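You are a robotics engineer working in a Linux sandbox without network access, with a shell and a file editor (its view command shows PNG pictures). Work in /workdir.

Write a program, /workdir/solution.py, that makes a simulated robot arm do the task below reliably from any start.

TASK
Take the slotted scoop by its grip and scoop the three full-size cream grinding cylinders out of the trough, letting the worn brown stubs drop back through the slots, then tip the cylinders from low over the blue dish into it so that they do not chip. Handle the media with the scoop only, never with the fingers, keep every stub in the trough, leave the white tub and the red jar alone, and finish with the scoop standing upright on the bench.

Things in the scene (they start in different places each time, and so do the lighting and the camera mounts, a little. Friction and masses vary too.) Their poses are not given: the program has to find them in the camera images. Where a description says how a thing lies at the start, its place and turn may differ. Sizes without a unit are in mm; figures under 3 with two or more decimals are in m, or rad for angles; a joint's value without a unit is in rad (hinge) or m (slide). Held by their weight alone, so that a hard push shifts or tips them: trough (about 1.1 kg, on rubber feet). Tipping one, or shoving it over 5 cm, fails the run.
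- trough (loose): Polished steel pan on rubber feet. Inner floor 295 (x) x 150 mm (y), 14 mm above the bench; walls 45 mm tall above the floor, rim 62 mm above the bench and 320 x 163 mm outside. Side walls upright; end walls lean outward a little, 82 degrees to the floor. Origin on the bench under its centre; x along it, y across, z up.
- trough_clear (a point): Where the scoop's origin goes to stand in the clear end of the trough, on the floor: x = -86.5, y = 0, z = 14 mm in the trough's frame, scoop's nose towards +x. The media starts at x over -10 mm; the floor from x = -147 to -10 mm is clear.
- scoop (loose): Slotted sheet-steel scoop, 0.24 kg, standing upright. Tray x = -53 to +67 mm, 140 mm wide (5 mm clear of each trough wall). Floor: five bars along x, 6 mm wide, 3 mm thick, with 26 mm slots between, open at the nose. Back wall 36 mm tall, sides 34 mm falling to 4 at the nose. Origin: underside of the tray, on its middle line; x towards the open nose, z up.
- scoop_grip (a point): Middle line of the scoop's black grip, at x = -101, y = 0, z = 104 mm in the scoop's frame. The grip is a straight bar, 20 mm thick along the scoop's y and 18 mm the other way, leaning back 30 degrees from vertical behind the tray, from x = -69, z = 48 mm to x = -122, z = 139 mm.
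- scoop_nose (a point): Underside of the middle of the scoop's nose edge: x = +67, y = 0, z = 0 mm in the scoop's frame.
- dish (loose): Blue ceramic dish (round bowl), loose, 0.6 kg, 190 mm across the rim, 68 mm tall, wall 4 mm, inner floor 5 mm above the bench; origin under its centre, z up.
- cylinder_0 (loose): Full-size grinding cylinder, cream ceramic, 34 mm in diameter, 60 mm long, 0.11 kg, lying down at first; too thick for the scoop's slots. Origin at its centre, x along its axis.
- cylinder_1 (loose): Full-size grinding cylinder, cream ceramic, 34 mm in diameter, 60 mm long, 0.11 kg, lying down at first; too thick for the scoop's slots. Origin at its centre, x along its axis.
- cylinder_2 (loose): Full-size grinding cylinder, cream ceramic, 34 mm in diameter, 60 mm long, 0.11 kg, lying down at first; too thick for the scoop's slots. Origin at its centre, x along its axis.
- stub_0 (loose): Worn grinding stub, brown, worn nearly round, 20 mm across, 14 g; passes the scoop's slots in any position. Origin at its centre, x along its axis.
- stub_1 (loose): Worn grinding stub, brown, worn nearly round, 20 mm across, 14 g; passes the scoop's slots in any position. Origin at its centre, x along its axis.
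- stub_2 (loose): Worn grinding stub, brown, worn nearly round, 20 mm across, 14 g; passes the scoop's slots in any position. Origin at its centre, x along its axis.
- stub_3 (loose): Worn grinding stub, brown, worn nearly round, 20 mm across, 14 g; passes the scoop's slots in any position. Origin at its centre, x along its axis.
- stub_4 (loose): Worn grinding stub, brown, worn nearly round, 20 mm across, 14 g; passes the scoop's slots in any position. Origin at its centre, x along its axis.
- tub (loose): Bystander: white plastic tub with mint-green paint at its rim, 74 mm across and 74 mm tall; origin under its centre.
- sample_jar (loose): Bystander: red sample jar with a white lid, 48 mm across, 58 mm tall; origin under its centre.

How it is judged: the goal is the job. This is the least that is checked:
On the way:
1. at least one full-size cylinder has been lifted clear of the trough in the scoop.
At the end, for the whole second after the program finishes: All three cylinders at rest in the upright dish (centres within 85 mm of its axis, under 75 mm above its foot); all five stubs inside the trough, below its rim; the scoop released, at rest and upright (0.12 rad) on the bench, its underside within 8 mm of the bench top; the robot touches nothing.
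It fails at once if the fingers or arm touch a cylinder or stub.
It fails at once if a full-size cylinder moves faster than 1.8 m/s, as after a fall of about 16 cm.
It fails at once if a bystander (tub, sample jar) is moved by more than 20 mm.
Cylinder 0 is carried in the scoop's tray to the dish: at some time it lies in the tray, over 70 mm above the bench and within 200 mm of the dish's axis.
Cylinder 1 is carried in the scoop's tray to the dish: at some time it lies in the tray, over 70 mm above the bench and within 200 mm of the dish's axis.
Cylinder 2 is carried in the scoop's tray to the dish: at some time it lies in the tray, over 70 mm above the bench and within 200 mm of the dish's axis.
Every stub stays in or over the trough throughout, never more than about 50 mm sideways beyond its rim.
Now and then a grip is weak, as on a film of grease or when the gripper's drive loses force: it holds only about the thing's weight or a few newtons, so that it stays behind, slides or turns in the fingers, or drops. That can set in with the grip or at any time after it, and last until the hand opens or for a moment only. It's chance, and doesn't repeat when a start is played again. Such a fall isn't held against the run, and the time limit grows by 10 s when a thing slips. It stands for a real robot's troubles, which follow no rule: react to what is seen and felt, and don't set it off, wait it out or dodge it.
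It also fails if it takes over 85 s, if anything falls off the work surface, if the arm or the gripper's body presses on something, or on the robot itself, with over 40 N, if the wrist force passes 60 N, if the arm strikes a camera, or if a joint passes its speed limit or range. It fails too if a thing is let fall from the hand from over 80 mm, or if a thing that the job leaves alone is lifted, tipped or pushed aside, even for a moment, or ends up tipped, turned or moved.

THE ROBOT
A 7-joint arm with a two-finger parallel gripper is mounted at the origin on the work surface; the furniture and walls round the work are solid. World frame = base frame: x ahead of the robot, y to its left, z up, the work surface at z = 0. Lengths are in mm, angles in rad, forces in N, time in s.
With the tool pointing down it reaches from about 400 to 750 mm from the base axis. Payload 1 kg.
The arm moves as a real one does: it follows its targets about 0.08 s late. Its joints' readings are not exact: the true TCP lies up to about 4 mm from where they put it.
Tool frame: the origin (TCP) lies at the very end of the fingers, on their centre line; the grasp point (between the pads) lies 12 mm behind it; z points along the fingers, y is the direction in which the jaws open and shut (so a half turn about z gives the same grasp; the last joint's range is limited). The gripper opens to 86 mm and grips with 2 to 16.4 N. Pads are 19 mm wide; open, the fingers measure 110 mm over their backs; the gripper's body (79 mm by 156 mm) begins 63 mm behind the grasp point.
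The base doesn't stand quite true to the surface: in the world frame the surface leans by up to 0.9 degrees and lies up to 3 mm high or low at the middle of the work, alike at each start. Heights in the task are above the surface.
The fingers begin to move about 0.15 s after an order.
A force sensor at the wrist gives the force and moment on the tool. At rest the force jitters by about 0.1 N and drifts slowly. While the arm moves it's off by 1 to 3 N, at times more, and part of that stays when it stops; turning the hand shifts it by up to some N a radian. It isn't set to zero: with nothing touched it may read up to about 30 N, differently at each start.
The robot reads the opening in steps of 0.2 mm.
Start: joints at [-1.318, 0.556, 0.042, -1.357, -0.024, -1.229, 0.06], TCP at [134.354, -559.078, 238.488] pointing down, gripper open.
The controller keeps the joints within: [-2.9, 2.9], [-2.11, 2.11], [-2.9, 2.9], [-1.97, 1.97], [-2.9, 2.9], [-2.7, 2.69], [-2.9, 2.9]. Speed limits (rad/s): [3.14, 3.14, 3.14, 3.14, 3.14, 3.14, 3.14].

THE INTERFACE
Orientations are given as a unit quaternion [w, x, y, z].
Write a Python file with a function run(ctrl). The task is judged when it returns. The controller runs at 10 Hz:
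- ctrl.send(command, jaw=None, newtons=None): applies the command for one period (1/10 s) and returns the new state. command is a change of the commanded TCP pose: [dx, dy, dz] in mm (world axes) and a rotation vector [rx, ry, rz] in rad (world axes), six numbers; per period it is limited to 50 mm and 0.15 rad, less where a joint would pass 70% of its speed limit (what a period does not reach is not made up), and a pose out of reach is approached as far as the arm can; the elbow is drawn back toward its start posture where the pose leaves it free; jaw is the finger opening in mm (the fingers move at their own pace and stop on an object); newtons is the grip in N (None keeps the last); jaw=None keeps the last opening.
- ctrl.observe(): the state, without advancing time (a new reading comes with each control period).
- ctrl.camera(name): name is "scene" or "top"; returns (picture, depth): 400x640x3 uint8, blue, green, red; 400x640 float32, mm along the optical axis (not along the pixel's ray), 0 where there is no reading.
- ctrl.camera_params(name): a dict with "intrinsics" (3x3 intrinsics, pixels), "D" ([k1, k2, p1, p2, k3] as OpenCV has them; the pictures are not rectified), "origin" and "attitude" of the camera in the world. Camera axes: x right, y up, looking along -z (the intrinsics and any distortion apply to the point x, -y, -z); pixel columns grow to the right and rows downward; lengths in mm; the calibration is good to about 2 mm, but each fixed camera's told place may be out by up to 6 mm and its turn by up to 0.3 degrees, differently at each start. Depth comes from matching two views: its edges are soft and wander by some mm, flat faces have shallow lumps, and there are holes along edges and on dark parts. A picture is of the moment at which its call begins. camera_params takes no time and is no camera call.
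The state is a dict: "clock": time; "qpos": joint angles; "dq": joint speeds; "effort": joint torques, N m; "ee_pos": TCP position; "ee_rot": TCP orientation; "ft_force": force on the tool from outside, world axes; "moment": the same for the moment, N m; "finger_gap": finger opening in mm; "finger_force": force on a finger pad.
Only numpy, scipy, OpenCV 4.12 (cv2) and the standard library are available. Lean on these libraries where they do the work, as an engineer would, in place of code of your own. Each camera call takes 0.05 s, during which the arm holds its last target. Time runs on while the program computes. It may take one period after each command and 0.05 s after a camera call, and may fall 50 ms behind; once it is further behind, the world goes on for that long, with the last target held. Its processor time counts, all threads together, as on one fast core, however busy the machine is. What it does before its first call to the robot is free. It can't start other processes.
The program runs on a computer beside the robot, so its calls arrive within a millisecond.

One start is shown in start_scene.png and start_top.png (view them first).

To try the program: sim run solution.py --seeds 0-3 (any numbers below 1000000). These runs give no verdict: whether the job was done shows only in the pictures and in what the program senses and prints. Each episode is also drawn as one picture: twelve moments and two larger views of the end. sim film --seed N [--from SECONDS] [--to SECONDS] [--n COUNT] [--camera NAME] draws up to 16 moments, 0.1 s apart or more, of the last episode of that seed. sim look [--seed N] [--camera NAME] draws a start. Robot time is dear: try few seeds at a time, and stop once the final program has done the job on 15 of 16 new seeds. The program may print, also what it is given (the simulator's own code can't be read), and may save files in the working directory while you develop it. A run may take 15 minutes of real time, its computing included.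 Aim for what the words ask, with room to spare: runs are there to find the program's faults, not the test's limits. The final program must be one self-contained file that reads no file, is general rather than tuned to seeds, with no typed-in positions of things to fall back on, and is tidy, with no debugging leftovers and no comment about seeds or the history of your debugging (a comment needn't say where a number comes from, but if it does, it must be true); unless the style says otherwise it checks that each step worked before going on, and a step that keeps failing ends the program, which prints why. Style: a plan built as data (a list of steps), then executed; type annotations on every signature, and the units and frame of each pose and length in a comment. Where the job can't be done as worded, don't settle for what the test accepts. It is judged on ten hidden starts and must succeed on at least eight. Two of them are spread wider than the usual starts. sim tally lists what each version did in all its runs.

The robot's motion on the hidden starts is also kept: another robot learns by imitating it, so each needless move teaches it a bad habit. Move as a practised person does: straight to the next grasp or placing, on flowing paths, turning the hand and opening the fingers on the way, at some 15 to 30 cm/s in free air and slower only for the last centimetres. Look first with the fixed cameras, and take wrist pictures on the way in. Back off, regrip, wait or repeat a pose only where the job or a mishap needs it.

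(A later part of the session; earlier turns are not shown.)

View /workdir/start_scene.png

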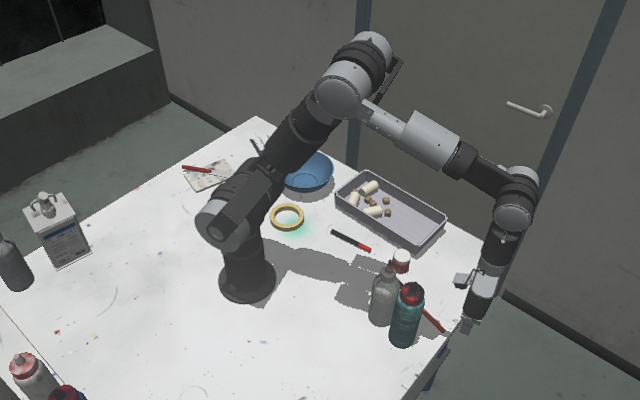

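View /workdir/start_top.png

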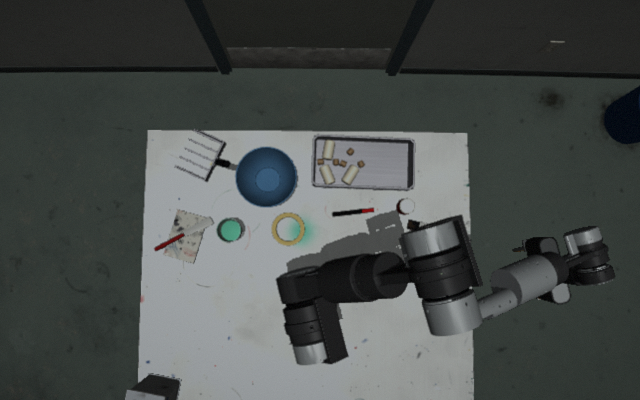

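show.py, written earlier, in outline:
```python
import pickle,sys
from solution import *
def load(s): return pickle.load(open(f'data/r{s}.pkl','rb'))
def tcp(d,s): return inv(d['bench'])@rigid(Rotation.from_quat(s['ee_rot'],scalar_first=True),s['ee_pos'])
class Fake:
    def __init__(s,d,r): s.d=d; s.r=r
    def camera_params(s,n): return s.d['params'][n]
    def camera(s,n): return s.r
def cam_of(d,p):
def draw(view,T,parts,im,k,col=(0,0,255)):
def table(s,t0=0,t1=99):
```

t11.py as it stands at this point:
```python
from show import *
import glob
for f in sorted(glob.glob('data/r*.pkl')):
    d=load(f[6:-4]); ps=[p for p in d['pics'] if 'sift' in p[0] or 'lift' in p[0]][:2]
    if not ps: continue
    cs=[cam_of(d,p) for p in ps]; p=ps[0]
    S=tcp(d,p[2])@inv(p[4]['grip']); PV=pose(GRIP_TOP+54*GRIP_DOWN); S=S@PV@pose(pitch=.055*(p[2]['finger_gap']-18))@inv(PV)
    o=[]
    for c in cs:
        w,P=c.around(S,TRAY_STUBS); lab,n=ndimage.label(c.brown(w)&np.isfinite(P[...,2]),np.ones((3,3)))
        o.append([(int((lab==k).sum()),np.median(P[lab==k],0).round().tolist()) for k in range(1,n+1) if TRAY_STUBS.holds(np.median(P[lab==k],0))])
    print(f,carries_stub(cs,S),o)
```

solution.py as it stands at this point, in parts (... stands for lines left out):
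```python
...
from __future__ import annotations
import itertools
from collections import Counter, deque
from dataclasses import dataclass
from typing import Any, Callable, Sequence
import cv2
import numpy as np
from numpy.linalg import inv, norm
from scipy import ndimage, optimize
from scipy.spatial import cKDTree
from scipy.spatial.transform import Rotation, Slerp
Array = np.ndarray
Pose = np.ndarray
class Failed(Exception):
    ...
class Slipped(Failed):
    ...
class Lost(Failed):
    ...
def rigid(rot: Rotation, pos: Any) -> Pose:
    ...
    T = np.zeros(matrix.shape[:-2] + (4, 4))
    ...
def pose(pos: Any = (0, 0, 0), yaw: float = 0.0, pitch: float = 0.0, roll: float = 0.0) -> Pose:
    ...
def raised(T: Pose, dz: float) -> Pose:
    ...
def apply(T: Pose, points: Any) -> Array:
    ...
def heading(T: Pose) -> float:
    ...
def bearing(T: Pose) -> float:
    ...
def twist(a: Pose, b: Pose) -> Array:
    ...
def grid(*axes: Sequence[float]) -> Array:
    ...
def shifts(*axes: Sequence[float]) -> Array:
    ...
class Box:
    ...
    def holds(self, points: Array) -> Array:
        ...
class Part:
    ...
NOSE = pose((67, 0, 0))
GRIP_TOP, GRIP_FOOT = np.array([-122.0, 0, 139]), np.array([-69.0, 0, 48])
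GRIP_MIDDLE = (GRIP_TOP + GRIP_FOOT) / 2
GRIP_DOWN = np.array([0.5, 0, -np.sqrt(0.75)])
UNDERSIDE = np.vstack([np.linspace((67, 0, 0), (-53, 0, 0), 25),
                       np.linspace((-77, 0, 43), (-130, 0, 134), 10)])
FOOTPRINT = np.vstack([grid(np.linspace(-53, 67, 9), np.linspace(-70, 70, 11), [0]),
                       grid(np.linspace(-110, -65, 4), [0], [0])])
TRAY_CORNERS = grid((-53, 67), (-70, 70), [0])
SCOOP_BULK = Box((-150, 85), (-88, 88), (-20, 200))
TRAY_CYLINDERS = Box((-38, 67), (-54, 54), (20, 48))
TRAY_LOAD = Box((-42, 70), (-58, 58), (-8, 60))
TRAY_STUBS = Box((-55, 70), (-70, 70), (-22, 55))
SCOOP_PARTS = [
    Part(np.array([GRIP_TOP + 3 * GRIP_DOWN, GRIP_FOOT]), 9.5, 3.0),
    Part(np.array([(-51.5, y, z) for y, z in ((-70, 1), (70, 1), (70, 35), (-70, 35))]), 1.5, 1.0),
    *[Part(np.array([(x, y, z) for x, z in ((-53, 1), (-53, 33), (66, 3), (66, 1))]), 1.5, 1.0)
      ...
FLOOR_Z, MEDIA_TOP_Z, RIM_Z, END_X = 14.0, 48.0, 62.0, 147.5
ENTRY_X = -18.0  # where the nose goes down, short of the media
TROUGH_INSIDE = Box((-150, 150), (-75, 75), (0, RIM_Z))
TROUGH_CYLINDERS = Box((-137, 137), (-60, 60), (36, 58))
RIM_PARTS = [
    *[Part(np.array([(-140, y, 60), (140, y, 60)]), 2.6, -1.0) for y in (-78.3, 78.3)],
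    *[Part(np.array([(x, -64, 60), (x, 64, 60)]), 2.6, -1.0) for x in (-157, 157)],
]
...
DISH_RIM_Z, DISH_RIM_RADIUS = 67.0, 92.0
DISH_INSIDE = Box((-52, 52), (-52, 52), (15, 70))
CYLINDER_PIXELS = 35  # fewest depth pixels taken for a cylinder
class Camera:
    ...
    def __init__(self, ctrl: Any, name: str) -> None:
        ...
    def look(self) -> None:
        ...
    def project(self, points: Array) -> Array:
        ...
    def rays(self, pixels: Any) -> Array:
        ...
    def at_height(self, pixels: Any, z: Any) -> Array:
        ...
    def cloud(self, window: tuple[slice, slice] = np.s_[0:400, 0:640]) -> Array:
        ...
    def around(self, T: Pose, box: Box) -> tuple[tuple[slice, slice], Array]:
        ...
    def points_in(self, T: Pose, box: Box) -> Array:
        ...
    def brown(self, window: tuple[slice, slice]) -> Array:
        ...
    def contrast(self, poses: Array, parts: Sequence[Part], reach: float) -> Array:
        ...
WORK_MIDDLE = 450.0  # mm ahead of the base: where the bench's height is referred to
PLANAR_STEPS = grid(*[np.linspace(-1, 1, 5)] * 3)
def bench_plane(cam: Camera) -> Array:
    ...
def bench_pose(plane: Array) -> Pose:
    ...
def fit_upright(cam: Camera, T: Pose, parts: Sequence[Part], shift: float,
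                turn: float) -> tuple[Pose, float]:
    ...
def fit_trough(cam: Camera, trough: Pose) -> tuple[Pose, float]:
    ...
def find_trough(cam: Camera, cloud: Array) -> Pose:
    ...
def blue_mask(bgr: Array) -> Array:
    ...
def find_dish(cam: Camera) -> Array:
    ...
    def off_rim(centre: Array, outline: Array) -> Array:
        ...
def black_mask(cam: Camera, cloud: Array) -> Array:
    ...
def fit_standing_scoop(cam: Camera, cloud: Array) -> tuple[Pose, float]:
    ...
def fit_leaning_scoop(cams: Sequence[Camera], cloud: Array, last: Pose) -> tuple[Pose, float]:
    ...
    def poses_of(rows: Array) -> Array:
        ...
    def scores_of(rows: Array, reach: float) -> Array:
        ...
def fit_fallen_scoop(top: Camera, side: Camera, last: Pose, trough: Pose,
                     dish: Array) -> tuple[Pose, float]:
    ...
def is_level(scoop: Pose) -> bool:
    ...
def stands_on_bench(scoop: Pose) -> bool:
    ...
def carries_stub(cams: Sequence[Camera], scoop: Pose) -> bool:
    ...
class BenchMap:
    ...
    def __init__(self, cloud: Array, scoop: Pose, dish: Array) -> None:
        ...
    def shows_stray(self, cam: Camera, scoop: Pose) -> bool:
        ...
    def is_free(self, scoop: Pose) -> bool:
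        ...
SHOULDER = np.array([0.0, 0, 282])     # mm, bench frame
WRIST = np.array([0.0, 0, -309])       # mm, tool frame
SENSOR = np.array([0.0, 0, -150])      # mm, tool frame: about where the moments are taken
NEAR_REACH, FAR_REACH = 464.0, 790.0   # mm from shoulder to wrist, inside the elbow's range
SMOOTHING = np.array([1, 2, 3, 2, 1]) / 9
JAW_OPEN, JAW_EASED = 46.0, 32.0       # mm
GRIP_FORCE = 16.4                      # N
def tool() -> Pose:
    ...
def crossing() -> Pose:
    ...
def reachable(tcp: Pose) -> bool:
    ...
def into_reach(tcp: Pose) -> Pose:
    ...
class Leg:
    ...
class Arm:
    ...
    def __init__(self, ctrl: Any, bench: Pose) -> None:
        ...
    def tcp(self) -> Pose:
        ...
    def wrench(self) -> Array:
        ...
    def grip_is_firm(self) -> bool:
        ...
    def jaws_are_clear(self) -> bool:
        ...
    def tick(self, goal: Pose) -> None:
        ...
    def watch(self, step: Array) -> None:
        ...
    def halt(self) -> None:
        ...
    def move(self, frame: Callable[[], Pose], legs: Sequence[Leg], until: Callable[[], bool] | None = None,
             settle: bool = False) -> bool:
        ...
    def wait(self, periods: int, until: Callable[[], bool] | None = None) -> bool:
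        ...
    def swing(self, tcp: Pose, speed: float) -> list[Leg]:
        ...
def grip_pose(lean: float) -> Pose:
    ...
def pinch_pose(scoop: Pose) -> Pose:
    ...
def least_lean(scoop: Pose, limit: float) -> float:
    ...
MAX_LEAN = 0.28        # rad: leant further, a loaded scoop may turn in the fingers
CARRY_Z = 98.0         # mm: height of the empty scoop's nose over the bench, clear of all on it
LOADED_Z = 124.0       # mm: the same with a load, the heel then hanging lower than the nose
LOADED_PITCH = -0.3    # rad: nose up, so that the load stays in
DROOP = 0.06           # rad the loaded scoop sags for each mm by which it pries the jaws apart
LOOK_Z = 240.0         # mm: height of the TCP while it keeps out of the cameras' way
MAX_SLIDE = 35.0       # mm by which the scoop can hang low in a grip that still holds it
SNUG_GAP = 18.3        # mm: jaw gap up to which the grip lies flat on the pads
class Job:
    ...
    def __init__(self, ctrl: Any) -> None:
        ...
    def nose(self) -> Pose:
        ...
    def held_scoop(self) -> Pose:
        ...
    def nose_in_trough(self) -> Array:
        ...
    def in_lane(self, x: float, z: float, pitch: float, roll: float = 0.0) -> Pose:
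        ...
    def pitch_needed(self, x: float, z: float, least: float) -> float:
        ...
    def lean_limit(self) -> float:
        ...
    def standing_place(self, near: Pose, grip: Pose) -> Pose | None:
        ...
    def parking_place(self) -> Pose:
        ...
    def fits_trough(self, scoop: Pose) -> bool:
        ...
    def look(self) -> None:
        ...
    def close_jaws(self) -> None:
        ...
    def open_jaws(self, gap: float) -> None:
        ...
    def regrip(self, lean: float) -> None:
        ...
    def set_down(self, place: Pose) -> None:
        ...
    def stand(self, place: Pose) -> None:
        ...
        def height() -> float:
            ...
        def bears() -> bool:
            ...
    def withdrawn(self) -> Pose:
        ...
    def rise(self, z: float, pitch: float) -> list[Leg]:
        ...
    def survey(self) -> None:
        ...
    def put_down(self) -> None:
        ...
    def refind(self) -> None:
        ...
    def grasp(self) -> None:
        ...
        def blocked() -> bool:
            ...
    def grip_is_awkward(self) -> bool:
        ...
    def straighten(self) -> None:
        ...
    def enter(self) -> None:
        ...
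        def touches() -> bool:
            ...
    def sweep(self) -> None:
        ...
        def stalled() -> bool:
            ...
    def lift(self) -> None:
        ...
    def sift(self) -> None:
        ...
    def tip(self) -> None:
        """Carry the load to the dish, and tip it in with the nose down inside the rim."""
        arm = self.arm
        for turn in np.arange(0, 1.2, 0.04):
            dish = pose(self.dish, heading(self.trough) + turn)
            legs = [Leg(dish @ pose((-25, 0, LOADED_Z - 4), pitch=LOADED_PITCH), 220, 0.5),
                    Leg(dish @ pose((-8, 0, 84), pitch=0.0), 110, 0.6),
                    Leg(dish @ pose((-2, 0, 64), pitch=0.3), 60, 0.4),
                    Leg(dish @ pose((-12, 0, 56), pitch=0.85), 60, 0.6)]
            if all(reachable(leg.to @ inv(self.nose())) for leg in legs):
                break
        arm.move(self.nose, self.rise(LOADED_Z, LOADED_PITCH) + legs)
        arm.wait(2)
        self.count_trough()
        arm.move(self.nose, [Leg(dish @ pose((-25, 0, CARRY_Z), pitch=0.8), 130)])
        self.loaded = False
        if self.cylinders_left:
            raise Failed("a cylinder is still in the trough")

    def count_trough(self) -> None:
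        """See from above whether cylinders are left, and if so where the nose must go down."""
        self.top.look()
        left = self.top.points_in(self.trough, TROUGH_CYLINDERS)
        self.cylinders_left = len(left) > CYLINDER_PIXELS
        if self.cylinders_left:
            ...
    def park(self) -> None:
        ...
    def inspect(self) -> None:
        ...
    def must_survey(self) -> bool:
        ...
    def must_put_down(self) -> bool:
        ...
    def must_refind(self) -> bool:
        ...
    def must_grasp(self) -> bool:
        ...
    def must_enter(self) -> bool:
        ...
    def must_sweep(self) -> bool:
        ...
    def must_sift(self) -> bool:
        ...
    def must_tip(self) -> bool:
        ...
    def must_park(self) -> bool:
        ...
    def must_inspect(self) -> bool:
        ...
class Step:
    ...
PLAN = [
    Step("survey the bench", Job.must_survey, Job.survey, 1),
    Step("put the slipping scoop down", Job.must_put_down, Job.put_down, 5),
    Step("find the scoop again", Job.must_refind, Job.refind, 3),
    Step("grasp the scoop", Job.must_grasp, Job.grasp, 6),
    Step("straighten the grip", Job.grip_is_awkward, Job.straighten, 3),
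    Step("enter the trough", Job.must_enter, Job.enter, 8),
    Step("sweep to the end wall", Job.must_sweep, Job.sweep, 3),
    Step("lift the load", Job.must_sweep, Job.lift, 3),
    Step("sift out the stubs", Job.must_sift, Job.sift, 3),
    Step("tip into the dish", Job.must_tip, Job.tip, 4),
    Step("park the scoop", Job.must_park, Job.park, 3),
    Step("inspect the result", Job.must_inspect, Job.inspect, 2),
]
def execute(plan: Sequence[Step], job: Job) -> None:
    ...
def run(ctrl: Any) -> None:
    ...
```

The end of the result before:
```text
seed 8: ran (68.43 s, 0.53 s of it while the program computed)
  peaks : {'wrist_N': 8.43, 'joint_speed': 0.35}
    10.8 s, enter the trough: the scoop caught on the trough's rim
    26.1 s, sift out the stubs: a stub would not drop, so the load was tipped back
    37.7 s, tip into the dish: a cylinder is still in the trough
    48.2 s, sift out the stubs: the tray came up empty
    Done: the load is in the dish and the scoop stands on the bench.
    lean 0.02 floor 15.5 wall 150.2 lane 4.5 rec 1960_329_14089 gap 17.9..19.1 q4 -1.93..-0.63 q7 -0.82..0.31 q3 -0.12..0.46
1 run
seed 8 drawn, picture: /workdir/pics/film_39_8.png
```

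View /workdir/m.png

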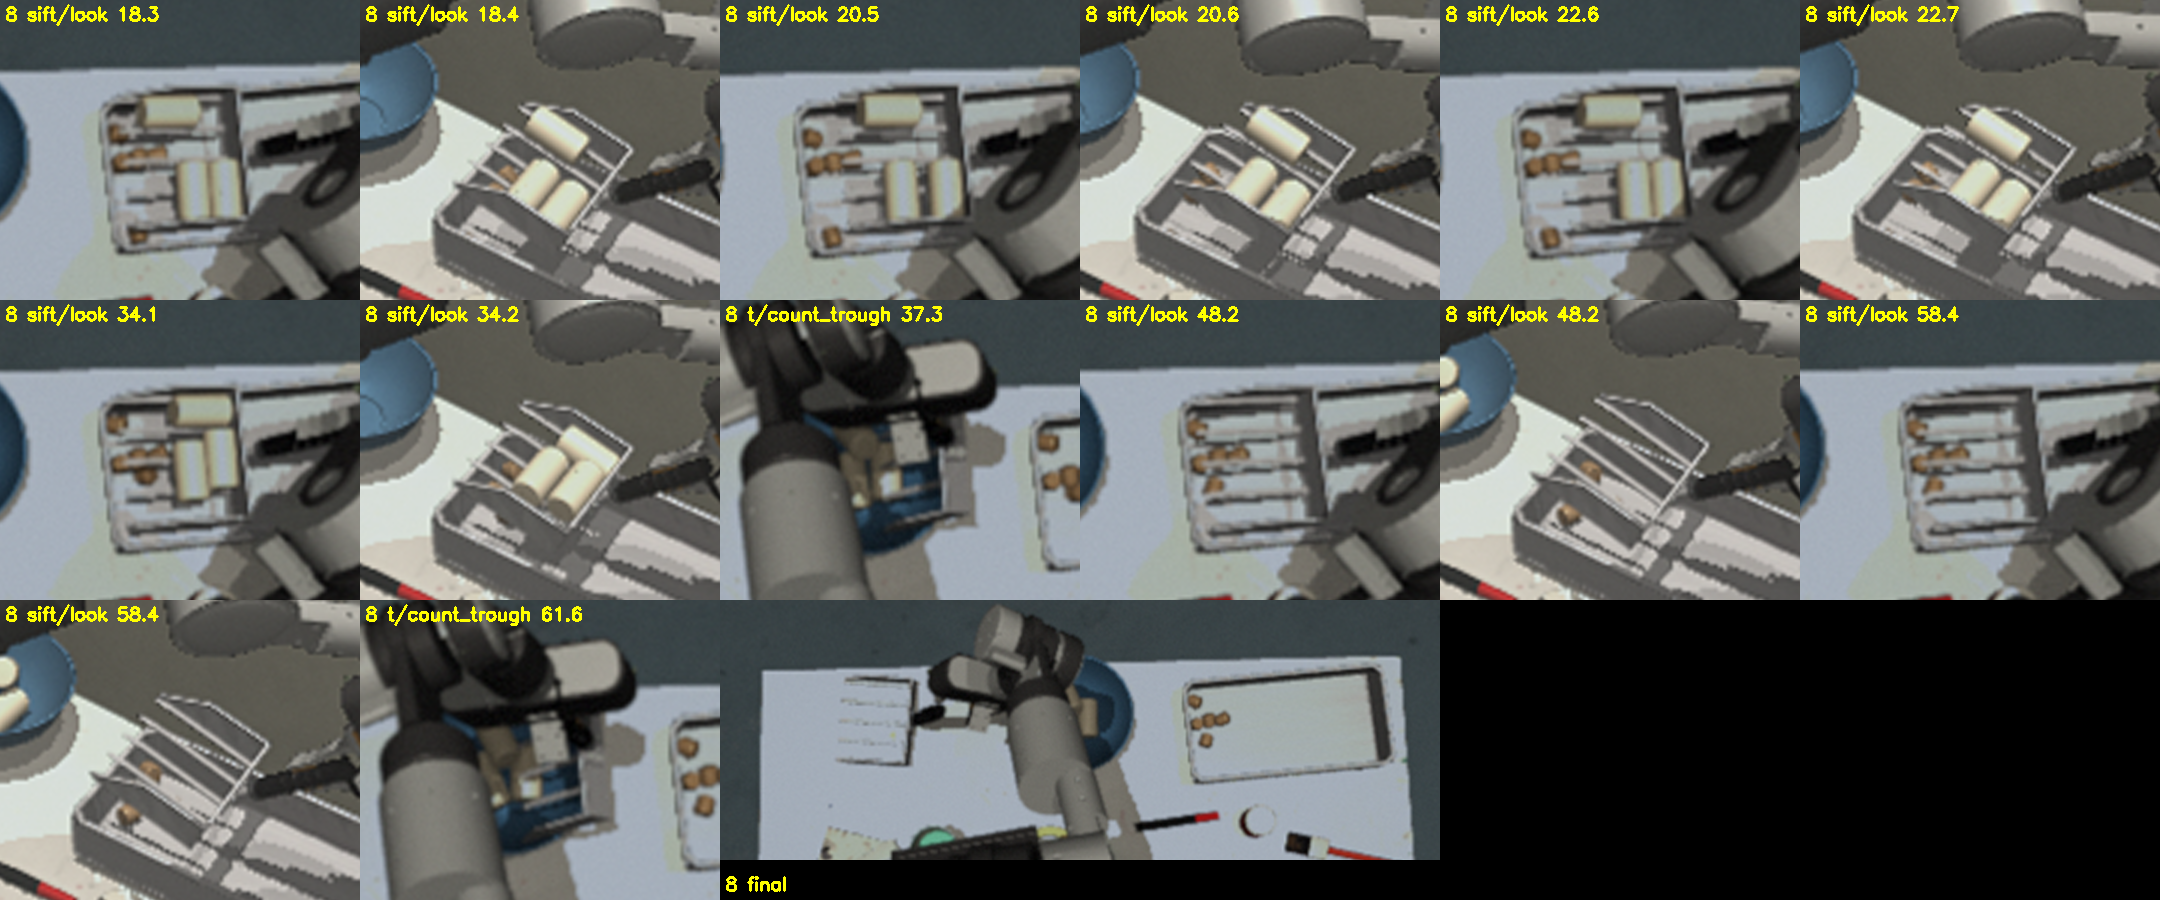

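```bash
cd /workdir && python3 - <<'E'
from show import *
import glob
for f in sorted(glob.glob('data/r*.pkl')):
    s=f[6:-4]; d=load(s); o=[]
    for p in d['pics']:
        if 'count_trough' in p[0]: o.append(('T',len(cam_of(d,p).points_in(p[4]['trough'],TROUGH_CYLINDERS))))
        if 'sift' in p[0] and 'grip' in p[4]:
            c=cam_of(d,p); S=tcp(d,p[2])@inv(p[4]['grip']); o.append((p[1][0],len(c.points_in(S,TRAY_LOAD))))
    p=d['pics'][0]; T=d['pics'][-1][4].get('trough')
    if T is not None: print(s,'start',len(cam_of(d,p).points_in(T,TROUGH_CYLINDERS)),o)
E
awk 'length>100' solution.py | wc -l; awk 'length>110' solution.py | wc -l; sed -n '/^# -* the job/,$p' solution.py
```

```text
0 start 371 [('t', 409), ('s', 281), ('T', 2)]
10 start 357 [('t', 486), ('s', 507), ('T', 1)]
10_0 start 405 []
10_1 start 357 [('t', 404), ('s', 393), ('T', 0)]
10_2 start 357 []
11 start 367 [('t', 330), ('s', 210), ('T', 0)]
11_0 start 375 []
12 start 326 [('t', 413), ('s', 284), ('T', 0)]
12_0 start 332 []
13 start 383 [('t', 501), ('s', 386), ('T', 1)]
13_0 start 399 []
13_1 start 383 [('t', 267), ('s', 165), ('T', 2)]
13_2 start 383 [('t', 458), ('s', 315), ('T', 0)]
14 start 402 [('t', 521), ('s', 413), ('T', 0)]
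14_1 start 402 [('t', 451), ('s', 419), ('T', 0)]
14_2 start 402 [('t', 506), ('s', 130), ('T', 1)]
15 start 318 []
3 start 346 [('t', 471), ('s', 355), ('T', 1)]
3_0 start 374 []
3_1 start 346 []
4 start 380 [('t', 417), ('s', 312), ('T', 0)]
4_0 start 439 []
5 start 382 [('t', 453), ('s', 376), ('T', 1)]
5_0 start 422 []
8 start 356 [('t', 454), ('s', 375), ('t', 452), ('s', 361), ('t', 475), ('s', 364), ('t', 555), ('s', 470), ('T', 16), ('t', 6), ('s', 16), ('t', 13), ('s', 26), ('T', 16)]
8_0 start 327 []
9 start 377 []
30
9
# ---------------------------------------------------------------------------- the job

MAX_LEAN = 0.28        # rad: leant further, a loaded scoop may turn in the fingers
CARRY_Z = 98.0         # mm: height of the empty scoop's nose over the bench, clear of all on it
LOADED_Z = 124.0       # mm: the same with a load, the heel then hanging lower than the nose
LOADED_PITCH = -0.3    # rad: nose up, so that the load stays in
DROOP = 0.06           # rad the loaded scoop sags for each mm by which it pries the jaws apart
LOOK_Z = 240.0         # mm: height of the TCP while it keeps out of the cameras' way
MAX_SLIDE = 35.0       # mm by which the scoop can hang low in a grip that still holds it
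SNUG_GAP = 18.3        # mm: jaw gap up to which the grip lies flat on the pads


class Job:
    """What is known of the scene, and the steps that act on it."""

    def __init__(self, ctrl: Any) -> None:
        self.cams = self.top, self.side = Camera(ctrl, "top"), Camera(ctrl, "scene")
        planes = [bench_plane(cam) for cam in self.cams]
        for cam, plane in zip(self.cams, planes):
            cam.pose = inv(bench_pose(plane)) @ cam.pose
        self.arm = Arm(ctrl, bench_pose(np.mean(planes, axis=0) * (1, 1, 0)))
        self.trough = self.home = self.scoop = np.eye(4)  # scoop: where it was last seen or left
        self.dish = np.zeros(3)                           # mm
        self.map: BenchMap | None = None
        self.lean = 0.0           # rad, see grip_pose
        self.grip = grip_pose(0)  # the TCP in the scoop frame
        self.entry_x = ENTRY_X    # mm, trough frame
        self.lane_y = 0.0         # mm, trough frame: the line the nose is led along
        self.floor_z = FLOOR_Z    # mm, trough frame: the floor as the nose felt it
        self.wall_x = END_X       # mm, trough frame: the end wall as the nose felt it
        self.slipped = self.lost = False
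        self.in_trough = self.loaded = self.sifted = self.parked = False
        self.cylinders_left = True

    # ---- where things are

    def nose(self) -> Pose:
        """The nose frame in the tool frame, allowing for the sag under a load."""
        pried = np.clip(self.arm.state["finger_gap"] - SNUG_GAP, 0, 3.5) if self.loaded else 0  # mm
        hinge = pose(GRIP_TOP + 54 * GRIP_DOWN)  # scoop frame: between the pads
        return inv(self.grip) @ hinge @ pose(pitch=DROOP * pried) @ inv(hinge) @ NOSE

    @property
    def held_scoop(self) -> Pose:
        return self.arm.tcp @ self.nose() @ inv(NOSE)

    @property
    def nose_in_trough(self) -> Array:
        """Position (mm) of the held scoop's nose in the trough frame."""
        return (inv(self.trough) @ self.arm.tcp @ self.nose())[:3, 3]

    def in_lane(self, x: float, z: float, pitch: float, roll: float = 0.0) -> Pose:
        """Nose pose at x and z (mm, trough frame), heading along the trough."""
        return self.trough @ pose((x, self.lane_y, z), pitch=pitch, roll=roll)

    def pitch_needed(self, x: float, z: float, least: float) -> float:
        """Least nose-down pitch (rad), with the nose at x and z (mm, trough frame), at which the
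        scoop clears the trough's near end and the arm reaches."""
        for pitch in np.arange(least, 1.0, 0.02):
            under = apply(pose((x, 0, z), pitch=pitch) @ inv(NOSE), UNDERSIDE)
            fouls = np.any((under[:, 0] < -END_X + 3) & (under[:, 2] < RIM_Z + 8))
            if not fouls and reachable(self.in_lane(x, z, pitch) @ inv(self.nose())):
                break
        return float(pitch)

    def lean_limit(self) -> float:
        """The greatest lean (rad) at which a load can be lifted out of the trough."""
        lifted = self.trough @ pose((END_X, 0, 110), pitch=-0.47) @ inv(NOSE)
        for lean in np.arange(MAX_LEAN, -MAX_LEAN, -0.02):
            if reachable(lifted @ grip_pose(lean)):
                break
        return float(lean) + 0.001

    def standing_place(self, near: Pose, grip: Pose) -> Pose | None:
        """The free scoop pose on the bench closest to `near` at which the hand reaches a grip
        (the TCP in the scoop frame)."""
        offsets = grid(*[np.linspace(-45, 45, 7)] * 2, np.linspace(-0.2, 0.9, 12))  # mm, mm, rad
        places = rigid(Rotation.from_euler("z", heading(near) + offsets[:, 2:]),
                       (near[:3, 3] + offsets) * (1, 1, 0))
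        for place in places[np.argsort(norm(offsets * (1, 1, 70), axis=1))]:
            if reachable(place @ grip) and self.map.is_free(place):
                return place
        return None

    def parking_place(self) -> Pose:
        """The scoop's own place on the bench, or the nearest to it that the hand reaches."""
        if reachable(self.home @ self.grip):
            return self.home
        place = self.standing_place(self.home, self.grip)
        if place is None:
            raise Failed("there is no free place within reach for the scoop")
        return place

    def fits_trough(self, scoop: Pose) -> bool:
        """Whether a scoop at this pose is in line with the trough, and in it or over it."""
        nose = inv(self.trough) @ scoop @ NOSE
        return -115 < nose[0, 3] < END_X + 25 and abs(nose[1, 3]) < 25 and abs(heading(nose)) < 0.15

    def look(self) -> None:
        for cam in self.cams:
            cam.look()

    # ---- movements that several steps share

    def close_jaws(self) -> None:
        arm = self.arm
        for _ in range(3):
            arm.jaw = 0.0
            if arm.wait(6, arm.grip_is_firm):
                arm.holding = arm.sure = True
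                arm.wait(1)
                return
            if arm.state["finger_gap"] < 12:
                break
            self.open_jaws(JAW_EASED)
        raise Lost("the jaws did not close firmly on the grip")

    def open_jaws(self, gap: float) -> None:
        """Let go, opening to gap (mm)."""
        arm = self.arm
        arm.holding, arm.sure, arm.jaw = False, False, gap
        arm.wait(1)
        arm.wait(8, arm.jaws_are_clear)

    def regrip(self, lean: float) -> None:
        """Ease the jaws on the standing scoop, and close them again at a lean (rad)."""
        self.open_jaws(JAW_EASED)
        self.lean, self.grip = lean, grip_pose(lean)
        self.arm.move(crossing, [Leg(self.scoop @ self.grip @ crossing(), 50, 0.7)], settle=True)
        self.close_jaws()

    def set_down(self, place: Pose) -> None:
        """Take the held scoop to a place, and lower it until the whole tray bears on it."""
        arm, nose = self.arm, place @ NOSE
        slack = 0.0 if arm.sure else MAX_SLIDE  # mm
        offset = twist(nose, self.held_scoop @ NOSE)  # mm, rad
        legs = []
        if norm(offset[:2]) > 40:
            legs = self.rise(CARRY_Z + slack, 0.0) + [Leg(raised(nose, CARRY_Z + slack - 5), 250, 1.0)]
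        if legs or offset[2] > 20 + slack:
            legs += [Leg(raised(nose, 16 + slack), 150), Leg(raised(nose, 8 + slack), 28)]
        else:
            legs = [Leg(raised(nose, max(offset[2], 0)), 100, 0.7)]
        arm.move(self.nose, legs)
        self.stand(place)

    def stand(self, place: Pose) -> None:
        """Lower the held scoop the last bit by feel; if it lands early, it has slid in the grip."""
        arm, rest = self.arm, self.arm.wrench[0, 2]

        def height() -> float:
            return self.held_scoop[2, 3] - place[2, 3]  # mm

        def bears() -> bool:
            return arm.wrench[0, 2] - rest > (2.5 if height() < 5 else 7) or (not arm.sure and height() < 0)

        if not arm.move(self.nose, [Leg(raised(place @ NOSE, -10), 28)], bears, settle=True):
            raise Lost("the scoop did not meet the bench")
        slide = GRIP_DOWN * height() / -GRIP_DOWN[2] if height() > 5 else np.zeros(3)  # mm, scoop frame
        self.scoop = place @ pose((slide[0], 0, 0))
        self.lost |= height() > MAX_SLIDE
        if stands_on_bench(place):
            self.home = self.scoop

    def withdrawn(self) -> Pose:
        """The TCP pose with the open fingers drawn off the grip."""
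        return self.arm.goals[-1] @ pose((0, 0, -105))

    def rise(self, z: float, pitch: float) -> list[Leg]:
        """Legs that lift the nose straight up to z (mm) and bring the tray to a pitch (rad)."""
        nose = self.arm.goals[-1] @ self.nose()
        x, y, now = nose[:3, 3]
        if now > z - 15:
            return []
        return [Leg(raised(nose, 12), 90), Leg(pose((x, y, z), heading(nose), pitch), 190, 0.6)]

    # ---- the steps

    def survey(self) -> None:
        """Find everything from above; the two cameras' errors are averaged on the trough."""
        trough = find_trough(self.top, self.top.cloud())
        second, score = fit_trough(self.side, trough)
        half = (second[:3, 3] - trough[:3, 3]) / 2 if score > 0.2 else np.zeros(3)  # mm
        self.top.pose, self.side.pose = pose(half) @ self.top.pose, pose(-half) @ self.side.pose
        self.trough = pose(half) @ trough
        self.dish = find_dish(self.top)
        cloud = self.top.cloud()
        self.scoop, score = fit_standing_scoop(self.top, cloud)
        if score < 0.2:
            raise Failed("no upright scoop is in sight")
        self.home = self.scoop
        self.map = BenchMap(cloud, self.home, self.dish)

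    def put_down(self) -> None:
        """After a slip, stand the scoop on the nearest support and grip it afresh. On the way to
        the dish, or back from it, carrying on is as short a way to a support."""
        held, (x, _, z) = self.held_scoop, self.nose_in_trough
        over_trough = self.fits_trough(held)
        if not over_trough and (self.loaded or not self.cylinders_left):
            self.slipped = self.lost = False
            return
        if self.in_trough or self.loaded or (over_trough and x < self.entry_x + 10 and not self.lost):
            self.in_trough = True
            x = min(x, END_X - (6 if z < 30 else 22))
            place = self.in_lane(x, self.floor_z, self.pitch_needed(x, self.floor_z, 0.0)) @ inv(NOSE)
        else:
            place = self.parking_place()
        self.set_down(place)
        self.slipped = False
        if self.lost:
            self.open_jaws(JAW_OPEN)
        else:
            self.regrip(self.lean)

    def refind(self) -> None:
        """Take the hand out of the cameras' way, and see how the scoop has come to lie."""
        arm = self.arm
        last = self.held_scoop if arm.state["finger_gap"] < 12 else self.scoop
        arm.jaw = 60.0 if arm.state["finger_gap"] < 12 else JAW_OPEN
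        clear = self.withdrawn() if arm.tcp[2, 3] < LOOK_Z - 40 else arm.goals[-1]
        arm.move(tool, [Leg(clear, 150), Leg(raised(clear, max(LOOK_Z - clear[2, 3], 0)), 200)])
        for aside in (0.8, -0.6) if bearing(last) < 0.1 else (-0.6, -1.3):  # rad, round the base
            turn = max(bearing(last) + aside, -1.3) - bearing(arm.goals[-1])
            arm.move(tool, arm.swing(pose(yaw=turn) @ arm.goals[-1], 270), settle=True)
            self.look()
            self.scoop, score = fit_fallen_scoop(self.top, self.side, last, self.trough, self.dish)
            if score > 0.2:
                break
        else:
            self.scoop = last
            raise Failed("the scoop is not in sight")
        self.in_trough = is_level(self.scoop) and self.fits_trough(self.scoop) and self.scoop[2, 3] < 40
        self.loaded = is_level(self.scoop) and len(self.top.points_in(self.scoop, TRAY_CYLINDERS)) > CYLINDER_PIXELS
        self.cylinders_left |= self.in_trough
        stands = stands_on_bench(self.scoop)
        if stands:
            self.home = self.scoop
        self.parked = stands and not self.loaded and not self.cylinders_left
        self.floor_z, self.lane_y = FLOOR_Z, 0.0
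        self.slipped = self.lost = self.sifted = False

    def grasp(self) -> None:
        """Swing to the scoop and come down its grip with the jaws astride it."""
        arm = self.arm
        if is_level(self.scoop):
            self.lean = least_lean(self.scoop, self.lean_limit() if self.cylinders_left else MAX_LEAN)
            self.grip = grip_pose(self.lean)
            tcp = self.scoop @ self.grip
        else:
            # Pinched from above, it turns level between the fingers as it is stood on the bench.
            tcp = pinch_pose(self.scoop)
            self.grip = inv(self.home) @ pinch_pose(self.home)
        arm.jaw = JAW_OPEN
        arm.move(tool, arm.swing(tcp @ pose((0, 0, -110)), 270))
        rest = arm.wrench[0]

        def blocked() -> bool:
            return (arm.wrench[0] - rest) @ tcp[:3, 2] < -9

        if arm.move(tool, [Leg(tcp @ pose((0, 0, -30)), 150), Leg(tcp, 90)], blocked, settle=True):
            raise Lost("a finger landed on the scoop")
        self.close_jaws()
        if not (stands_on_bench(self.scoop) or self.in_trough or self.loaded):
            arm.sure = False
            raise Lost("the scoop was taken up askew")

    def grip_is_awkward(self) -> bool:
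        """Whether the hand leans too far to carry a load, or to reach the trough with it."""
        on_bench = stands_on_bench(self.scoop) and norm(twist(self.scoop, self.held_scoop)[:3]) < 10
        return self.must_enter() and on_bench and self.lean > self.lean_limit()

    def straighten(self) -> None:
        """Turn the scoop on the bench to where the arm can hold it straight, and shift the grip."""
        limit = min(self.lean_limit(), 0.1)
        place = self.standing_place(self.scoop, grip_pose(limit - 0.02))
        if place is None:
            return
        self.arm.move(self.nose, [Leg(raised(self.scoop @ NOSE, 10), 70), Leg(raised(place @ NOSE, 10), 150, 0.7),
                                  Leg(raised(place @ NOSE, 6), 28)])
        self.stand(place)
        self.regrip(least_lean(self.scoop, limit))

    def enter(self) -> None:
        """Carry the scoop over the trough and lower its nose until it touches the floor."""
        arm, x = self.arm, self.entry_x
        pitch = max(self.pitch_needed(x, z, 0.16) for z in (FLOOR_Z, RIM_Z, CARRY_Z))
        if norm(self.nose_in_trough[:2] - (x, 0)) > 25:
            arm.move(self.nose, self.rise(CARRY_Z, 0.0) + [Leg(self.in_lane(x, CARRY_Z, pitch), 260)])
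        arm.move(self.nose, [Leg(self.in_lane(x, RIM_Z + 2, pitch), 55)])
        rest = arm.wrench[1]
        # The moment shows a touch more cleanly than the force; its lever is from sensor to nose.
        lever = (self.in_lane(x, 0, pitch)[:3, 3]
                 - apply(self.in_lane(x, 0, pitch) @ inv(self.nose()), SENSOR)) @ self.trough[:3, :3] / 1000  # m
        force_rest = arm.wrench[0, 2]

        def touches() -> bool:
            pitching = (arm.wrench[1] - rest) @ self.trough[:3, 1]
            return pitching < -max(1.1 * lever[0], 0.16) or arm.wrench[0, 2] - force_rest > 4.5

        descent = [Leg(self.in_lane(x, RIM_Z - 10, pitch), 45), Leg(self.in_lane(x + 2, FLOOR_Z + 8, pitch), 65),
                   Leg(self.in_lane(x + 2, FLOOR_Z - 12, pitch), 20)]
        if not arm.move(self.nose, descent, touches, settle=True):
            raise Lost("the nose did not meet the trough's floor")
        z = self.nose_in_trough[2]
        if z < FLOOR_Z + 9:
            self.floor_z, self.in_trough = z + 1, True
            return
        if z < FLOOR_Z + 26:
            arm.sure = False
            raise Slipped("the scoop hangs low in the fingers")
        # The moments tell which side has caught on the rim, if either has.
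        mx, my, mz = (arm.wrench[1] - rest) @ self.trough[:3, :3]
        up, across = -my / lever[0], mz / lever[0]  # N
        away = 0.07 * across - (mx - lever[1] * up + lever[2] * across)  # N m
        if abs(away) < 0.02 * up or abs(self.lane_y) > 10:
            arm.sure = False
            raise Lost("the scoop landed short of the trough's floor")
        self.lane_y += 4.5 * np.sign(away)
        arm.move(self.nose, [Leg(self.in_lane(x, RIM_Z + 20, pitch), 90)], settle=True)
        raise Failed("the scoop caught on the trough's rim")

    def sweep(self) -> None:
        """Push the nose along the floor to the end wall, which drives the media onto the tray."""
        arm, rest = self.arm, self.arm.wrench[0]
        self.loaded = False
        track = deque([self.nose_in_trough[0]], 2)  # mm

        def stalled() -> bool:
            track.append(self.nose_in_trough[0])
            push = (rest - arm.wrench[0]) @ self.trough[:3, 0]  # N
            return push > 9 or (push > 4.5 and track[1] - track[0] < 1 and track[1] > start + 5)

        for _ in range(3):
            start = self.nose_in_trough[0]
            legs = []
            for x in np.arange(END_X - 22, start + 15, -30)[::-1]:
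                pitch = self.pitch_needed(max(x - 30, start), self.floor_z, 0.12 - x / 2000)
                legs.append(Leg(self.in_lane(x, self.floor_z, pitch), 95, 0.5))
            legs.append(Leg(self.in_lane(END_X + 18, self.floor_z, 0.05), 30))
            if not arm.move(self.nose, legs, stalled, settle=True):
                raise Lost("the nose did not meet the end wall")
            self.wall_x = self.nose_in_trough[0]
            if self.wall_x > END_X - 11:
                return
            # Something is jammed ahead of the nose: ease off so that it can roll aside.
            x = self.wall_x - 14
            arm.move(self.nose, [Leg(self.in_lane(x, self.floor_z, self.pitch_needed(x, self.floor_z, 0.1)), 60)],
                     settle=True)

    def lift(self) -> None:
        """Rock the tray back on its heel so that the load rolls in, level it clear of the floor
        so that pinched stubs drop, and raise it. Till then the end wall guards the nose."""
        x, z = self.wall_x - 2, self.floor_z
        self.loaded, self.sifted = True, False
        self.arm.move(self.nose, [Leg(self.in_lane(x, z + 2, 0.0), 40, 0.4),
                                  Leg(self.in_lane(x + 5, z + 51, -0.42), 80, 0.6),
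                                  Leg(self.in_lane(x + 5, z + 55, -0.42), 20),
                                  Leg(self.in_lane(x + 3, z + 33, 0.0), 60, 0.65),
                                  Leg(self.in_lane(x + 3, z + 30, 0.02), 10),
                                  Leg(self.in_lane(x + 5, z + 64, LOADED_PITCH), 80, 0.65),
                                  Leg(self.in_lane(x, LOADED_Z, LOADED_PITCH), 120)])
        self.in_trough = False

    def sift(self) -> None:
        """Check over the trough that the tray holds a load and no stub; rock out any stub."""
        arm = self.arm
        if not self.fits_trough(self.held_scoop):
            self.sifted = True
            return
        arm.move(self.nose, self.rise(LOADED_Z, LOADED_PITCH))
        for rocks in range(3):
            if rocks:
                sway = [Leg(self.in_lane(END_X - 50, CARRY_Z, 0.0, roll), 100, 0.7) for roll in (0.14, -0.14, 0.14)]
                arm.move(self.nose, sway + [Leg(self.in_lane(END_X - 10, LOADED_Z, LOADED_PITCH), 100, 0.6)])
            arm.wait(2)
            self.look()
            scoop = self.held_scoop
            if not any(len(cam.points_in(scoop, TRAY_LOAD)) > CYLINDER_PIXELS for cam in self.cams):
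                self.loaded = False
                raise Failed("the tray came up empty")
            if not carries_stub(self.cams, scoop):
                self.sifted = True
                return
        arm.move(self.nose, [Leg(self.in_lane(70, RIM_Z + 18, 0.0), 100, 0.5), Leg(self.in_lane(50, 40, 0.3), 60, 0.5),
                             Leg(self.in_lane(15, 45, 0.85), 60, 0.6), Leg(self.in_lane(0, CARRY_Z, 0.85), 100)],
                 settle=True)
        self.loaded, self.entry_x = False, ENTRY_X
        raise Failed("a stub would not drop, so the load was tipped back")

    def tip(self) -> None:
        """Carry the load to the dish, and tip it in with the nose down inside the rim."""
        arm = self.arm
        for turn in np.arange(0, 1.2, 0.04):
            dish = pose(self.dish, heading(self.trough) + turn)
            legs = [Leg(dish @ pose((-25, 0, LOADED_Z - 4), pitch=LOADED_PITCH), 220, 0.5),
                    Leg(dish @ pose((-8, 0, 84), pitch=0.0), 110, 0.6),
                    Leg(dish @ pose((-2, 0, 64), pitch=0.3), 60, 0.4),
                    Leg(dish @ pose((-12, 0, 56), pitch=0.85), 60, 0.6)]
            if all(reachable(leg.to @ inv(self.nose())) for leg in legs):
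                break
        arm.move(self.nose, self.rise(LOADED_Z, LOADED_PITCH) + legs)
        arm.wait(2)
        self.count_trough()
        arm.move(self.nose, [Leg(dish @ pose((-25, 0, CARRY_Z), pitch=0.8), 130)])
        self.loaded = False
        if self.cylinders_left:
            raise Failed("a cylinder is still in the trough")

    def count_trough(self) -> None:
        """See from above whether cylinders are left, and if so where the nose must go down."""
        self.top.look()
        left = self.top.points_in(self.trough, TROUGH_CYLINDERS)
        self.cylinders_left = len(left) > CYLINDER_PIXELS
        if self.cylinders_left:
            self.entry_x = float(np.clip(np.percentile(left[:, 0], 3) - 22, -110, ENTRY_X))
            trough, score = fit_trough(self.top, self.trough)
            if score > 0.25:
                self.trough = trough

    def park(self) -> None:
        """Stand the scoop on the bench where it came from, and let go."""
        self.set_down(self.parking_place())
        self.open_jaws(JAW_OPEN)
        self.arm.move(tool, [Leg(self.withdrawn(), 200)], settle=True)
        self.parked = True

    def inspect(self) -> None:
        """Check that the scoop stands empty, and that the dish holds the load at rest."""
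        self.look()
        if max(fit_upright(cam, self.scoop, SCOOP_PARTS, 12, 0.1)[1] for cam in self.cams) < 0.15:
            raise Lost("the scoop is not standing where it was put")
        if len(self.top.points_in(self.scoop, TRAY_CYLINDERS)) > CYLINDER_PIXELS:
            self.loaded, self.parked = True, False
            raise Failed("a cylinder is still in the tray")
        if self.map.shows_stray(self.top, self.scoop):
            raise Failed("a cylinder lies on the bench, where the scoop cannot take it up")
        views = [cam.around(pose(self.dish), DISH_INSIDE) for cam in self.cams]
        loads = [DISH_INSIDE.holds(points) & (blue_mask(cam.bgr[window]) == 0)
                 for cam, (window, points) in zip(self.cams, views)]
        best = int(np.argmax([load.sum() for load in loads]))
        cam, window, load = self.cams[best], views[best][0], loads[best]
        if load.sum() < CYLINDER_PIXELS:
            raise Failed("no cylinder can be seen in the dish")
        for _ in range(15):
            before = cam.grey[window][load]
            self.arm.wait(3)
            cam.look()
            if np.sum(np.abs(cam.grey[window][load] - before) > 25) < 4:
                return
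        raise Failed("the cylinders are still rolling")

    # ---- when each step is due

    def must_survey(self) -> bool:
        return self.map is None

    def must_put_down(self) -> bool:
        return self.arm.holding and (self.slipped or self.lost)

    def must_refind(self) -> bool:
        return self.lost

    def must_grasp(self) -> bool:
        return not self.arm.holding and not self.parked

    def must_enter(self) -> bool:
        return self.cylinders_left and not self.in_trough and not self.loaded

    def must_sweep(self) -> bool:
        return self.in_trough

    def must_sift(self) -> bool:
        return self.loaded and not self.sifted

    def must_tip(self) -> bool:
        return self.loaded

    def must_park(self) -> bool:
        return not self.parked

    def must_inspect(self) -> bool:
        return self.parked


# ---------------------------------------------------------------------------- the plan

@dataclass(frozen=True)
class Step:
    name: str
    due: Callable[[Job], bool]
    action: Callable[[Job], None]
    tries: int  # failures after which the program gives up


PLAN = [
    Step("survey the bench", Job.must_survey, Job.survey, 1),
    Step("put the slipping scoop down", Job.must_put_down, Job.put_down, 5),
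    Step("find the scoop again", Job.must_refind, Job.refind, 3),
    Step("grasp the scoop", Job.must_grasp, Job.grasp, 6),
    Step("straighten the grip", Job.grip_is_awkward, Job.straighten, 3),
    Step("enter the trough", Job.must_enter, Job.enter, 8),
    Step("sweep to the end wall", Job.must_sweep, Job.sweep, 3),
    Step("lift the load", Job.must_sweep, Job.lift, 3),
    Step("sift out the stubs", Job.must_sift, Job.sift, 3),
    Step("tip into the dish", Job.must_tip, Job.tip, 4),
    Step("park the scoop", Job.must_park, Job.park, 3),
    Step("inspect the result", Job.must_inspect, Job.inspect, 2),
]


def execute(plan: Sequence[Step], job: Job) -> None:
    """Run the steps that are due, going back to the top of the plan after each failure."""
    failures: Counter[str] = Counter()
    while True:
        for step in plan:
            try:
                if step.due(job):
                    step.action(job)
            except Failed as why:
                job.slipped |= isinstance(why, Slipped)
                job.lost |= isinstance(why, Lost)
                failures[step.name] += 1
                print(f"{job.arm.state['clock']:.1f} s, {step.name}: {why}")
                if failures[step.name] >= step.tries:
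                    print(f"Giving up: could not {step.name}.")
                    return
                break
        else:
            print("Done: the load is in the dish and the scoop stands on the bench.")
            return


def run(ctrl: Any) -> None:
    cv2.setNumThreads(1)
    execute(PLAN, Job(ctrl))
```

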